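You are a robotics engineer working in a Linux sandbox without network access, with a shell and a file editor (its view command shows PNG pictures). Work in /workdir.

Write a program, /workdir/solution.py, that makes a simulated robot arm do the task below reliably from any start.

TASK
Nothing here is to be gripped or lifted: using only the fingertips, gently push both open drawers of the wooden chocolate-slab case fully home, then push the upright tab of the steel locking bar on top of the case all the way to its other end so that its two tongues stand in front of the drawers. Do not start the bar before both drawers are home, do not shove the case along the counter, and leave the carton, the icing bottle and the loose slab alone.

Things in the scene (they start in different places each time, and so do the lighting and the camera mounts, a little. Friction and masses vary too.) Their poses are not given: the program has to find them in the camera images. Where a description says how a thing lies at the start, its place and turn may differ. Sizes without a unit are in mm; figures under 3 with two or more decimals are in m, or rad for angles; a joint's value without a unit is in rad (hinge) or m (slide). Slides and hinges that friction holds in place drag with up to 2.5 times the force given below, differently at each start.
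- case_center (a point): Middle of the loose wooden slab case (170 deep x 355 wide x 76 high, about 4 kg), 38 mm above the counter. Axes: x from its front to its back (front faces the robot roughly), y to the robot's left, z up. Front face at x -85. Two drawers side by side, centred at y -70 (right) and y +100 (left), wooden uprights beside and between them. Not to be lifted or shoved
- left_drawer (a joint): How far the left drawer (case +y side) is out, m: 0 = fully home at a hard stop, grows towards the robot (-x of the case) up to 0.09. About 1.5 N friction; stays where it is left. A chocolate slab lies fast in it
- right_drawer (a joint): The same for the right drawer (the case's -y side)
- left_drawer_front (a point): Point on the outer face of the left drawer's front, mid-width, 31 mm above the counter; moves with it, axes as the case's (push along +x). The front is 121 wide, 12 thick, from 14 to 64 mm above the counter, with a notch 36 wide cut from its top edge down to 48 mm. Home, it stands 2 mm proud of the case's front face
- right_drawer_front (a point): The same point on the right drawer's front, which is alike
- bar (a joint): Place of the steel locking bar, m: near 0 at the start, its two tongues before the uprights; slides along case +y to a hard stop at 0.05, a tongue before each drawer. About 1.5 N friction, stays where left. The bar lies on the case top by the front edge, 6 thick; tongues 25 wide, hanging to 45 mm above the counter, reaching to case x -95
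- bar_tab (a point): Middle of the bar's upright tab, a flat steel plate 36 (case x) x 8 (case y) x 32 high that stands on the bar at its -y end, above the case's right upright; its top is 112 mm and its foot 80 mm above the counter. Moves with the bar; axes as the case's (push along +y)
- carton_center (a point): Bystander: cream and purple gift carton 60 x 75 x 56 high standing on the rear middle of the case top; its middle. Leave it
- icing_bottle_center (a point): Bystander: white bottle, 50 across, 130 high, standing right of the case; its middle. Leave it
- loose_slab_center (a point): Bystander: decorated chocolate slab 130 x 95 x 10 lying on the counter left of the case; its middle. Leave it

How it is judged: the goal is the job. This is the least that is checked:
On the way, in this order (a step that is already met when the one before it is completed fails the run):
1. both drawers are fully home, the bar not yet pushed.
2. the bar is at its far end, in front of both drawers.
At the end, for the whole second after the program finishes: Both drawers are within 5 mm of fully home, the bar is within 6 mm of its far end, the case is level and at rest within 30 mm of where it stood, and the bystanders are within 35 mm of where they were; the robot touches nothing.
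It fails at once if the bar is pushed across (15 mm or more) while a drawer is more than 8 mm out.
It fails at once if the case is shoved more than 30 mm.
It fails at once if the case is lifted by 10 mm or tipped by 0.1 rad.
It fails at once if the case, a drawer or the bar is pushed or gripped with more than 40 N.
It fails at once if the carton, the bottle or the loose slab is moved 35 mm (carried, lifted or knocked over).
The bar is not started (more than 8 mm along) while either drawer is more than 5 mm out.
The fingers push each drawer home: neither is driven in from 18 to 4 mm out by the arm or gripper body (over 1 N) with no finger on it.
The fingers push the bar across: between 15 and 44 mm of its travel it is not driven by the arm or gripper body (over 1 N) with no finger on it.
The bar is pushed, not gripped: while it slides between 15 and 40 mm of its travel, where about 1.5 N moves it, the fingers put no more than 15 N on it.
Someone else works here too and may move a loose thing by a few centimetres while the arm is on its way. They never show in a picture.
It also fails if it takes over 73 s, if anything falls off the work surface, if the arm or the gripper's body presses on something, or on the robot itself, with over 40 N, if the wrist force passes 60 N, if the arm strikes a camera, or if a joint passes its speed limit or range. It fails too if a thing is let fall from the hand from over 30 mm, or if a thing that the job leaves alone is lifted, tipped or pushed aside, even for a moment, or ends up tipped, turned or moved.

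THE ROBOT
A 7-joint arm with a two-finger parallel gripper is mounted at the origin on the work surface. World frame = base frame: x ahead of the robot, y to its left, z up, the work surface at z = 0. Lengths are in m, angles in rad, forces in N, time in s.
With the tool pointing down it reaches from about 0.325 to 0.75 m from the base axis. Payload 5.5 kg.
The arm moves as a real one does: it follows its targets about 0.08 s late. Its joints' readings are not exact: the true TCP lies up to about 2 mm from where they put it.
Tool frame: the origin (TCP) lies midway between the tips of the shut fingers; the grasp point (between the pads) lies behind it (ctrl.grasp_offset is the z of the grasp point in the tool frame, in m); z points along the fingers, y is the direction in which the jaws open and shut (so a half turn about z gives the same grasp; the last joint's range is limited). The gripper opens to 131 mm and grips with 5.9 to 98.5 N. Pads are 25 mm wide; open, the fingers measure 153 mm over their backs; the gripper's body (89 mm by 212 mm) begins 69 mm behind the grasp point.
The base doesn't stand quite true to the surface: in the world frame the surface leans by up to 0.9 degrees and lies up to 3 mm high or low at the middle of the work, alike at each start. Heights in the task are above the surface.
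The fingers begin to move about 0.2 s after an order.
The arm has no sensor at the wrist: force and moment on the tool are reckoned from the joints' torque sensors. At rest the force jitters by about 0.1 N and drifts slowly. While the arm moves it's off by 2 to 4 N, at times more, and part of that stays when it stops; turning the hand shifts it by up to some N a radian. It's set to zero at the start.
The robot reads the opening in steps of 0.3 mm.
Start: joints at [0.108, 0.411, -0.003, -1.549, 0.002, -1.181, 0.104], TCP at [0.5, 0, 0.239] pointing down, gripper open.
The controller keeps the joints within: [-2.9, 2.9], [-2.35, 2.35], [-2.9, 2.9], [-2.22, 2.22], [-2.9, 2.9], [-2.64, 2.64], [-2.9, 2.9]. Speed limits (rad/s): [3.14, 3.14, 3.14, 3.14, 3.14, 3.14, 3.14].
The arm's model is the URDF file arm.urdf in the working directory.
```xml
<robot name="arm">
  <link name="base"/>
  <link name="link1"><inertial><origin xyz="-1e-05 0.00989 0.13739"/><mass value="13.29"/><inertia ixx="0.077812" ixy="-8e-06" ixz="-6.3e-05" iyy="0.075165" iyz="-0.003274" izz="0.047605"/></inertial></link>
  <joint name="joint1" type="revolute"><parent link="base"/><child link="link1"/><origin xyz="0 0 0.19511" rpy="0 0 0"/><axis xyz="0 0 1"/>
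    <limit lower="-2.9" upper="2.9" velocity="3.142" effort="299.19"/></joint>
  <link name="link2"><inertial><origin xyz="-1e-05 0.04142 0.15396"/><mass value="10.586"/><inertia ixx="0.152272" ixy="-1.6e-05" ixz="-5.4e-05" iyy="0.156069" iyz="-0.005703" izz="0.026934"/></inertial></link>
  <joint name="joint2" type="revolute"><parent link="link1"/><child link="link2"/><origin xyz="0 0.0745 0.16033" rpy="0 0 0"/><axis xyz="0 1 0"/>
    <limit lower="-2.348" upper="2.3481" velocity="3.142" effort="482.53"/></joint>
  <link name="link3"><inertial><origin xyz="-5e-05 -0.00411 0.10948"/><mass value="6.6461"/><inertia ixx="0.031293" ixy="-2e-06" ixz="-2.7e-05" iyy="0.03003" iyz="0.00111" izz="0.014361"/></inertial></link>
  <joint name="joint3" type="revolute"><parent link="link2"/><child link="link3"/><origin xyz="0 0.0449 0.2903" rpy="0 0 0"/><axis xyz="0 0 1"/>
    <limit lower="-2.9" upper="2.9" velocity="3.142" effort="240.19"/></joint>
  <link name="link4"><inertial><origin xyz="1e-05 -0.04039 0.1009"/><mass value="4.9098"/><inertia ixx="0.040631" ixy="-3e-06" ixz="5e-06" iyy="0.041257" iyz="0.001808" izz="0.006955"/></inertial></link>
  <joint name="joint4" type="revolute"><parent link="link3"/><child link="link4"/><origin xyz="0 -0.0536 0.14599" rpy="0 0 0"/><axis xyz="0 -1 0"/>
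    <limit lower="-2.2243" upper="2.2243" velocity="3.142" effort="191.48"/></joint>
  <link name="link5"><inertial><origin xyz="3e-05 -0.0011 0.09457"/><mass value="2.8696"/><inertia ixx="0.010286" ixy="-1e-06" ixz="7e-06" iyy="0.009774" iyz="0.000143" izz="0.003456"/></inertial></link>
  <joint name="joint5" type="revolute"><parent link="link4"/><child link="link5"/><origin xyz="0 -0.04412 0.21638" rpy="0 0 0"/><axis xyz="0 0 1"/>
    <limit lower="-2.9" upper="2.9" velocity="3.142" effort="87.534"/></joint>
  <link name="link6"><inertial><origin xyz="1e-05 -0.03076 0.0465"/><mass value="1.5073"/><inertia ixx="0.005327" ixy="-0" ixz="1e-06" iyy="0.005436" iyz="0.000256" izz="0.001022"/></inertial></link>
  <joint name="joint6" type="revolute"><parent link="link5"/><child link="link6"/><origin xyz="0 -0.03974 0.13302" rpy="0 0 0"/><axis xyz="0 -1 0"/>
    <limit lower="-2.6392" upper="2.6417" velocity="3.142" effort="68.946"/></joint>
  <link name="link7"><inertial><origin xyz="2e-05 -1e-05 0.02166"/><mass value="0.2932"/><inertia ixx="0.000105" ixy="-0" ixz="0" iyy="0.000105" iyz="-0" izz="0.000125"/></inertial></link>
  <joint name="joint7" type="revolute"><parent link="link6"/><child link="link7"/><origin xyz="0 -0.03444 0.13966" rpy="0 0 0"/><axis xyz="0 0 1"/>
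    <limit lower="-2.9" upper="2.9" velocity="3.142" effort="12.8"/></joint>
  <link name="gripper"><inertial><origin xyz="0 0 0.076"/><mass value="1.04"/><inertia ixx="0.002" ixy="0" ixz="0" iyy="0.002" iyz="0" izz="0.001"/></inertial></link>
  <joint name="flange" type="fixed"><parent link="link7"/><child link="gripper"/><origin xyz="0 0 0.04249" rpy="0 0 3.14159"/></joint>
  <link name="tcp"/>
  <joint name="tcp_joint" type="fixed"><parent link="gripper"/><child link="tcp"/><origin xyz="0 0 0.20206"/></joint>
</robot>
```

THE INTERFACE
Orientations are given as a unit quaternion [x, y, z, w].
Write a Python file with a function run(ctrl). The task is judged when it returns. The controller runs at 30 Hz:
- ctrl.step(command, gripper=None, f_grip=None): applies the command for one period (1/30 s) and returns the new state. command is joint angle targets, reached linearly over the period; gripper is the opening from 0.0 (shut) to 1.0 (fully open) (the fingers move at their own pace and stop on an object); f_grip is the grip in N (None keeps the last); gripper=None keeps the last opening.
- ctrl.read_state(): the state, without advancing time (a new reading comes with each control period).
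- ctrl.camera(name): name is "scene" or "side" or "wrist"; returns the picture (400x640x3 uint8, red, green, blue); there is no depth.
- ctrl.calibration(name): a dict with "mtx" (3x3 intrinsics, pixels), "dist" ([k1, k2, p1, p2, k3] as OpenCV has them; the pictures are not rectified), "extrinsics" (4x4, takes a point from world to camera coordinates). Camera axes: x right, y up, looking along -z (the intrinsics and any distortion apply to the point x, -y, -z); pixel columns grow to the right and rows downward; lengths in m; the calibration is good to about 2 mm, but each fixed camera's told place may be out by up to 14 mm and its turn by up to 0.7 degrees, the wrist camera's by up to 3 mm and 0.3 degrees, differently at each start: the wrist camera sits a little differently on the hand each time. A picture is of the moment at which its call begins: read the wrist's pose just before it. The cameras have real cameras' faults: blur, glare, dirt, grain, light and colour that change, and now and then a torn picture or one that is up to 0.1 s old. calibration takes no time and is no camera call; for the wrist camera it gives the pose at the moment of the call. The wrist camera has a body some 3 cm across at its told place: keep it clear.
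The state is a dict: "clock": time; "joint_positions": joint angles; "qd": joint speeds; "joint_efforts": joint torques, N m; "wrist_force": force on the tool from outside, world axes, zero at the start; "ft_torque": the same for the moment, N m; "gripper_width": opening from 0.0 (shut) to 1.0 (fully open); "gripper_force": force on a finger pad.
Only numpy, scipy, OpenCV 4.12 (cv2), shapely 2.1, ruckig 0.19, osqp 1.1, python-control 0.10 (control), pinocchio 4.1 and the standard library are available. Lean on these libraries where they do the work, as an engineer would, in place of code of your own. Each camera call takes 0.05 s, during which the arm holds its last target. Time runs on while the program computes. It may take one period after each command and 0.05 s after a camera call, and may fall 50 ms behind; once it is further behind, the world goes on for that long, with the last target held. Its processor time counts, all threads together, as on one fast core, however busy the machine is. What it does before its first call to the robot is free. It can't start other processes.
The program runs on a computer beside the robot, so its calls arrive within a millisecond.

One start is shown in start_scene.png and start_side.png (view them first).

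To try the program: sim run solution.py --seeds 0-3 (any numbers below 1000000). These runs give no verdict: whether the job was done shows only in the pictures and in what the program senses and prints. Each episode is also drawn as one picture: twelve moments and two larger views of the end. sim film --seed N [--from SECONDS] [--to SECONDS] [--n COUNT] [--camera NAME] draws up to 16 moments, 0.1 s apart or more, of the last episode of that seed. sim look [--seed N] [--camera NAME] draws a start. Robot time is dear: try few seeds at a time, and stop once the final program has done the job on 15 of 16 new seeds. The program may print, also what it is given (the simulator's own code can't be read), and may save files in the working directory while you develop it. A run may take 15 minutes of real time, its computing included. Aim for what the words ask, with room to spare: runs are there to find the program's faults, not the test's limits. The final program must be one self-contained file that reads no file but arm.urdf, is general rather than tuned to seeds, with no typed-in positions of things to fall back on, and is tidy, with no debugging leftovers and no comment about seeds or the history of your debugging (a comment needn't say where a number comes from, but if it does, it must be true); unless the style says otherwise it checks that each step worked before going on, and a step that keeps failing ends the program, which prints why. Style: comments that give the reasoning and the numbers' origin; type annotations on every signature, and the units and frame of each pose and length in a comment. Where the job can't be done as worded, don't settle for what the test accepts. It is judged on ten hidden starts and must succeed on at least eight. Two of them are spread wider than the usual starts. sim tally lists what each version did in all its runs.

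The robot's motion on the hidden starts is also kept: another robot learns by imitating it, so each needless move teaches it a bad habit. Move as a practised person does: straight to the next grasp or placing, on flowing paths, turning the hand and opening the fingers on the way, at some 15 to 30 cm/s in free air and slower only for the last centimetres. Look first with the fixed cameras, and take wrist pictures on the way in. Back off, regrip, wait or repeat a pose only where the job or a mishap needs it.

View /workdir/start_scene.png

View /workdir/start_side.png

```bash
cd /workdir; ls -la; cat arm.urdf | head -50; sim --help; nproc; python3 --version
```

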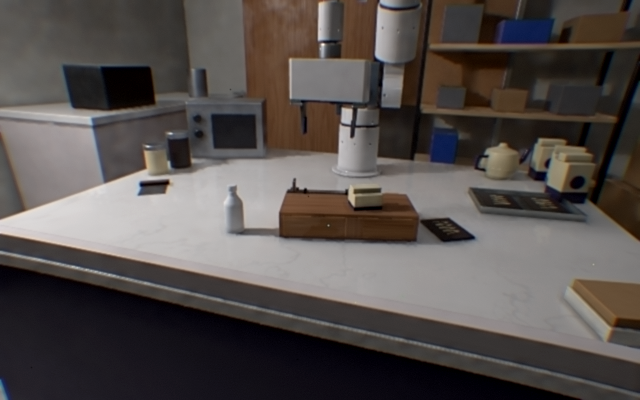

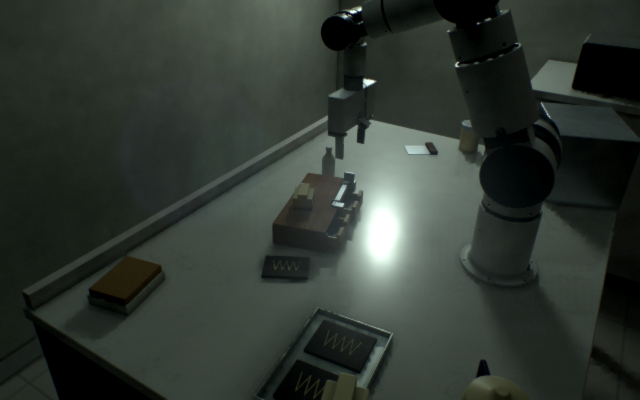

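```text
total 556
drwxr-xr-x  3 agent agent   4096 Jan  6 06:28 .
drwxr-xr-x 23 root  root    4096 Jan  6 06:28 ..
-rw-r--r--  1 agent agent   3505 Jan  1  1970 arm.urdf
drwxr-xr-x  2 agent agent   4096 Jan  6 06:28 pics
-rw-r--r--  1 agent agent 282889 Jan  1  1970 start_scene.png
-rw-r--r--  1 agent agent 266168 Jan  1  1970 start_side.png
<robot name="arm">
  <link name="base"/>
  <link name="link1"><inertial><origin xyz="-1e-05 0.00989 0.13739"/><mass value="13.29"/><inertia ixx="0.077812" ixy="-8e-06" ixz="-6.3e-05" iyy="0.075165" iyz="-0.003274" izz="0.047605"/></inertial></link>
  <joint name="joint1" type="revolute"><parent link="base"/><child link="link1"/><origin xyz="0 0 0.19511" rpy="0 0 0"/><axis xyz="0 0 1"/>
    <limit lower="-2.9" upper="2.9" velocity="3.142" effort="299.19"/></joint>
  <link name="link2"><inertial><origin xyz="-1e-05 0.04142 0.15396"/><mass value="10.586"/><inertia ixx="0.152272" ixy="-1.6e-05" ixz="-5.4e-05" iyy="0.156069" iyz="-0.005703" izz="0.026934"/></inertial></link>
  <joint name="joint2" type="revolute"><parent link="link1"/><child link="link2"/><origin xyz="0 0.0745 0.16033" rpy="0 0 0"/><axis xyz="0 1 0"/>
    <limit lower="-2.348" upper="2.3481" velocity="3.142" effort="482.53"/></joint>
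  <link name="link3"><inertial><origin xyz="-5e-05 -0.00411 0.10948"/><mass value="6.6461"/><inertia ixx="0.031293" ixy="-2e-06" ixz="-2.7e-05" iyy="0.03003" iyz="0.00111" izz="0.014361"/></inertial></link>
  <joint name="joint3" type="revolute"><parent link="link2"/><child link="link3"/><origin xyz="0 0.0449 0.2903" rpy="0 0 0"/><axis xyz="0 0 1"/>
    <limit lower="-2.9" upper="2.9" velocity="3.142" effort="240.19"/></joint>
  <link name="link4"><inertial><origin xyz="1e-05 -0.04039 0.1009"/><mass value="4.9098"/><inertia ixx="0.040631" ixy="-3e-06" ixz="5e-06" iyy="0.041257" iyz="0.001808" izz="0.006955"/></inertial></link>
  <joint name="joint4" type="revolute"><parent link="link3"/><child link="link4"/><origin xyz="0 -0.0536 0.14599" rpy="0 0 0"/><axis xyz="0 -1 0"/>
    <limit lower="-2.2243" upper="2.2243" velocity="3.142" effort="191.48"/></joint>
  <link name="link5"><inertial><origin xyz="3e-05 -0.0011 0.09457"/><mass value="2.8696"/><inertia ixx="0.010286" ixy="-1e-06" ixz="7e-06" iyy="0.009774" iyz="0.000143" izz="0.003456"/></inertial></link>
  <joint name="joint5" type="revolute"><parent link="link4"/><child link="link5"/><origin xyz="0 -0.04412 0.21638" rpy="0 0 0"/><axis xyz="0 0 1"/>
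    <limit lower="-2.9" upper="2.9" velocity="3.142" effort="87.534"/></joint>
  <link name="link6"><inertial><origin xyz="1e-05 -0.03076 0.0465"/><mass value="1.5073"/><inertia ixx="0.005327" ixy="-0" ixz="1e-06" iyy="0.005436" iyz="0.000256" izz="0.001022"/></inertial></link>
  <joint name="joint6" type="revolute"><parent link="link5"/><child link="link6"/><origin xyz="0 -0.03974 0.13302" rpy="0 0 0"/><axis xyz="0 -1 0"/>
    <limit lower="-2.6392" upper="2.6417" velocity="3.142" effort="68.946"/></joint>
  <link name="link7"><inertial><origin xyz="2e-05 -1e-05 0.02166"/><mass value="0.2932"/><inertia ixx="0.000105" ixy="-0" ixz="0" iyy="0.000105" iyz="-0" izz="0.000125"/></inertial></link>
  <joint name="joint7" type="revolute"><parent link="link6"/><child link="link7"/><origin xyz="0 -0.03444 0.13966" rpy="0 0 0"/><axis xyz="0 0 1"/>
    <limit lower="-2.9" upper="2.9" velocity="3.142" effort="12.8"/></joint>
  <link name="gripper"><inertial><origin xyz="0 0 0.076"/><mass value="1.04"/><inertia ixx="0.002" ixy="0" ixz="0" iyy="0.002" iyz="0" izz="0.001"/></inertial></link>
  <joint name="flange" type="fixed"><parent link="link7"/><child link="gripper"/><origin xyz="0 0 0.04249" rpy="0 0 3.14159"/></joint>
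  <link name="tcp"/>
  <joint name="tcp_joint" type="fixed"><parent link="gripper"/><child link="tcp"/><origin xyz="0 0 0.20206"/></joint>
</robot>usage: sim [-h] {run,look,film,tally} ...

positional arguments:
  {run,look,film,tally}

options:
  -h, --help            show this help message and exit
4
Python 3.13.15
```

```bash
cd /workdir; sim run --help; sim look --help; sim film --help; sim look --seed 0 --camera wrist; sim look --seed 1; ls pics
```

```text
usage: sim run [-h] [--seeds SEEDS] [--film] program

positional arguments:
  program

options:
  -h, --help     show this help message and exit
  --seeds SEEDS
  --film
usage: sim look [-h] [--seed SEED] [--camera CAMERA]

options:
  -h, --help       show this help message and exit
  --seed SEED
  --camera CAMERA
usage: sim film [-h] [--seed SEED] [--from START] [--to STOP] [--n N]
                [--camera CAMERA]

options:
  -h, --help       show this help message and exit
  --seed SEED
  --from START
  --to STOP
  --n N
  --camera CAMERA
picture: /workdir/pics/look_1.png
picture: /workdir/pics/look_2.png
look_1.png
look_2.png
```

View /workdir/pics/look_1.png

View /workdir/pics/look_2.png

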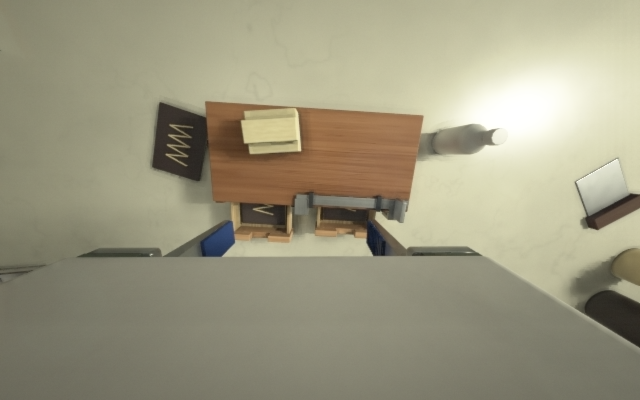

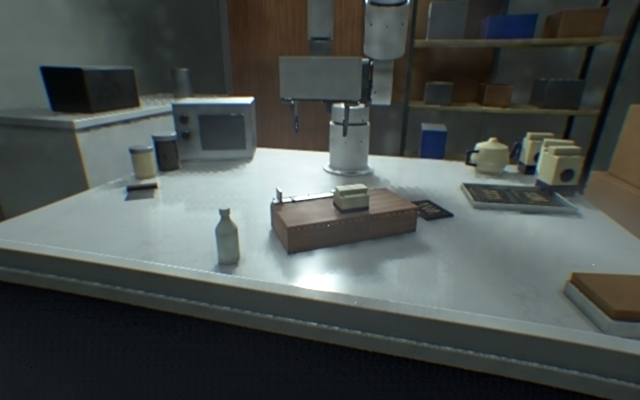

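```bash
cd /workdir; mkdir -p dev data; cat > dev/grab.py <<'E'
import pickle, time, os, numpy as np
def run(ctrl):
    d={'state':ctrl.read_state(),'go':ctrl.grasp_offset}
    for n in ('wrist','scene','side'):
        d[n]=[(ctrl.calibration(n),ctrl.camera(n)) for _ in range(2)]
    k=len([f for f in os.listdir('data') if f.startswith('s')])
    pickle.dump(d,open(f'data/s{k:02d}.pkl','wb'))
    print(k, [a for a in dir(ctrl) if not a.startswith('_')])
    if k==0:
        print(d['state'],d['go'])
        for n in ('wrist','scene','side'): print(d[n][0][0])
E
time sim run dev/grab.py --seeds 0-11; ls data pics
```

```text
seed 0: ran (1.6 s)
  peaks (forces smoothed over 0.04 s; joint_speed as a share of its limit): {'wrist_N': 0.13, 'joint_speed': 0.0}
  printed:
    0 ['MotionError', 'calibration', 'camera', 'grasp_offset', 'read_state', 'step']
    {'clock': 0.0, 'joint_positions': array([ 0.10762406,  0.41147704, -0.00209502, -1.5492392 ,  0.00273672,
           -1.18109851,  0.10392018]), 'qd': array([-5.46032346e-04, -1.04907354e-03, -5.76067682e-04,  1.35117036e-03,
            7.23925939e-04,  1.12340863e-03, -5.99926918e-05]), 'joint_efforts': array([ 4.12317479e-02, -8.40170577e+01, -5.03790005e+00,  2.98678105e+01,
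           -1.88953798e+00, -3.43807463e-02,  7.92013392e-03]), 'wrist_force': array([0., 0., 0.]), 'ft_torque': array([-0.00429593, -0.00277877, -0.00646176]), 'gripper_force': 0.0, 'gripper_width': 0.9994584286803967} -0.0115
    {'mtx': array([[195.09333333,   0.        , 321.64      ],
           [  0.        , 195.20666667, 202.55333333],
           [  0.        ,   0.        ,   1.        ]]), 'dist': array([0., 0., 0., 0., 0.]), 'extrinsics': array([[ 1.88361013e-04, -9.99997320e-01, -2.30735036e-03,
            -1.97980586e-02],
           [ 9.70592125e-01,  7.38269509e-04, -2.40728856e-01,
            -4.55535180e-01],
           [ 2.40729915e-01, -2.19415216e-03,  9.70589663e-01,
            -5.45653473e-01],
           [ 0.00000000e+00,  0.00000000e+00,  0.00000000e+00,
             1.00000000e+00]])}
    {'mtx': array([[355.13333333,   0.        , 319.5       ],
           [  0.        , 355.13333333, 199.5       ],
           [  0.        ,   0.        ,   1.        ]]), 'dist': array([-0.05,  0.06,  0.  ,  0.  ,  0.  ]), 'extrinsics': array([[-0.27944447,  0.96006365,  0.01373253,  0.14761501],
           [-0.37128192, -0.12123618,  0.9205713 ,  0.13746136],
           [ 0.88547192,  0.25214992,  0.39033305, -1.52785369],
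           [ 0.        ,  0.        ,  0.        ,  1.        ]])}
    {'mtx': array([[505.43333333,   0.        , 315.96666667],
           [  0.        , 504.84444444, 187.28888889],
           [  0.        ,   0.        ,   1.        ]]), 'dist': array([0., 0., 0., 0., 0.]), 'extrinsics': array([[-0.85713797, -0.51489519,  0.01405145,  0.5203934 ],
           [ 0.25470705, -0.39998024,  0.88042042, -0.21466697],
           [-0.44770394,  0.75822078,  0.47398569, -1.47958231],
           [ 0.        ,  0.        ,  0.        ,  1.        ]])}
seed 1: ran (1.6 s)
  peaks (forces smoothed over 0.04 s; joint_speed as a share of its limit): {'wrist_N': 0.13, 'joint_speed': 0.0}
  printed:
    1 ['MotionError', 'calibration', 'camera', 'grasp_offset', 'read_state', 'step']
seed 2: ran (1.6 s)
  peaks (forces smoothed over 0.04 s; joint_speed as a share of its limit): {'wrist_N': 0.13, 'joint_speed': 0.0}
  printed:
    2 ['MotionError', 'calibration', 'camera', 'grasp_offset', 'read_state', 'step']
seed 3: ran (1.6 s)
  peaks (forces smoothed over 0.04 s; joint_speed as a share of its limit): {'wrist_N': 0.13, 'joint_speed': 0.0}
  printed:
    3 ['MotionError', 'calibration', 'camera', 'grasp_offset', 'read_state', 'step']
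seed 4: ran (1.6 s)
  peaks (forces smoothed over 0.04 s; joint_speed as a share of its limit): {'wrist_N': 0.13, 'joint_speed': 0.0}
  printed:
    4 ['MotionError', 'calibration', 'camera', 'grasp_offset', 'read_state', 'step']
seed 5: ran (1.6 s)
  peaks (forces smoothed over 0.04 s; joint_speed as a share of its limit): {'wrist_N': 0.13, 'joint_speed': 0.0}
  printed:
    5 ['MotionError', 'calibration', 'camera', 'grasp_offset', 'read_state', 'step']
seed 6: ran (1.6 s)
  peaks (forces smoothed over 0.04 s; joint_speed as a share of its limit): {'wrist_N': 0.13, 'joint_speed': 0.0}
  printed:
    6 ['MotionError', 'calibration', 'camera', 'grasp_offset', 'read_state', 'step']
seed 7: ran (1.6 s)
  peaks (forces smoothed over 0.04 s; joint_speed as a share of its limit): {'wrist_N': 0.13, 'joint_speed': 0.0}
  printed:
    7 ['MotionError', 'calibration', 'camera', 'grasp_offset', 'read_state', 'step']
seed 8: ran (1.6 s)
  peaks (forces smoothed over 0.04 s; joint_speed as a share of its limit): {'wrist_N': 0.13, 'joint_speed': 0.0}
  printed:
    8 ['MotionError', 'calibration', 'camera', 'grasp_offset', 'read_state', 'step']
seed 9: ran (1.6 s)
  peaks (forces smoothed over 0.04 s; joint_speed as a share of its limit): {'wrist_N': 0.13, 'joint_speed': 0.0}
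  printed:
    9 ['MotionError', 'calibration', 'camera', 'grasp_offset', 'read_state', 'step']
seed 10: ran (1.6 s)
  peaks (forces smoothed over 0.04 s; joint_speed as a share of its limit): {'wrist_N': 0.13, 'joint_speed': 0.0}
  printed:
    10 ['MotionError', 'calibration', 'camera', 'grasp_offset', 'read_state', 'step']
seed 11: ran (1.6 s)
  peaks (forces smoothed over 0.04 s; joint_speed as a share of its limit): {'wrist_N': 0.13, 'joint_speed': 0.0}
  printed:
    11 ['MotionError', 'calibration', 'camera', 'grasp_offset', 'read_state', 'step']
12 run
data:
s00.pkl
s01.pkl
s02.pkl
s03.pkl
s04.pkl
s05.pkl
s06.pkl
s07.pkl
s08.pkl
s09.pkl
s10.pkl
s11.pkl

pics:
look_1.png
look_2.png

real	0m33.703s
user	0m0.043s
sys	0m0.009s
```

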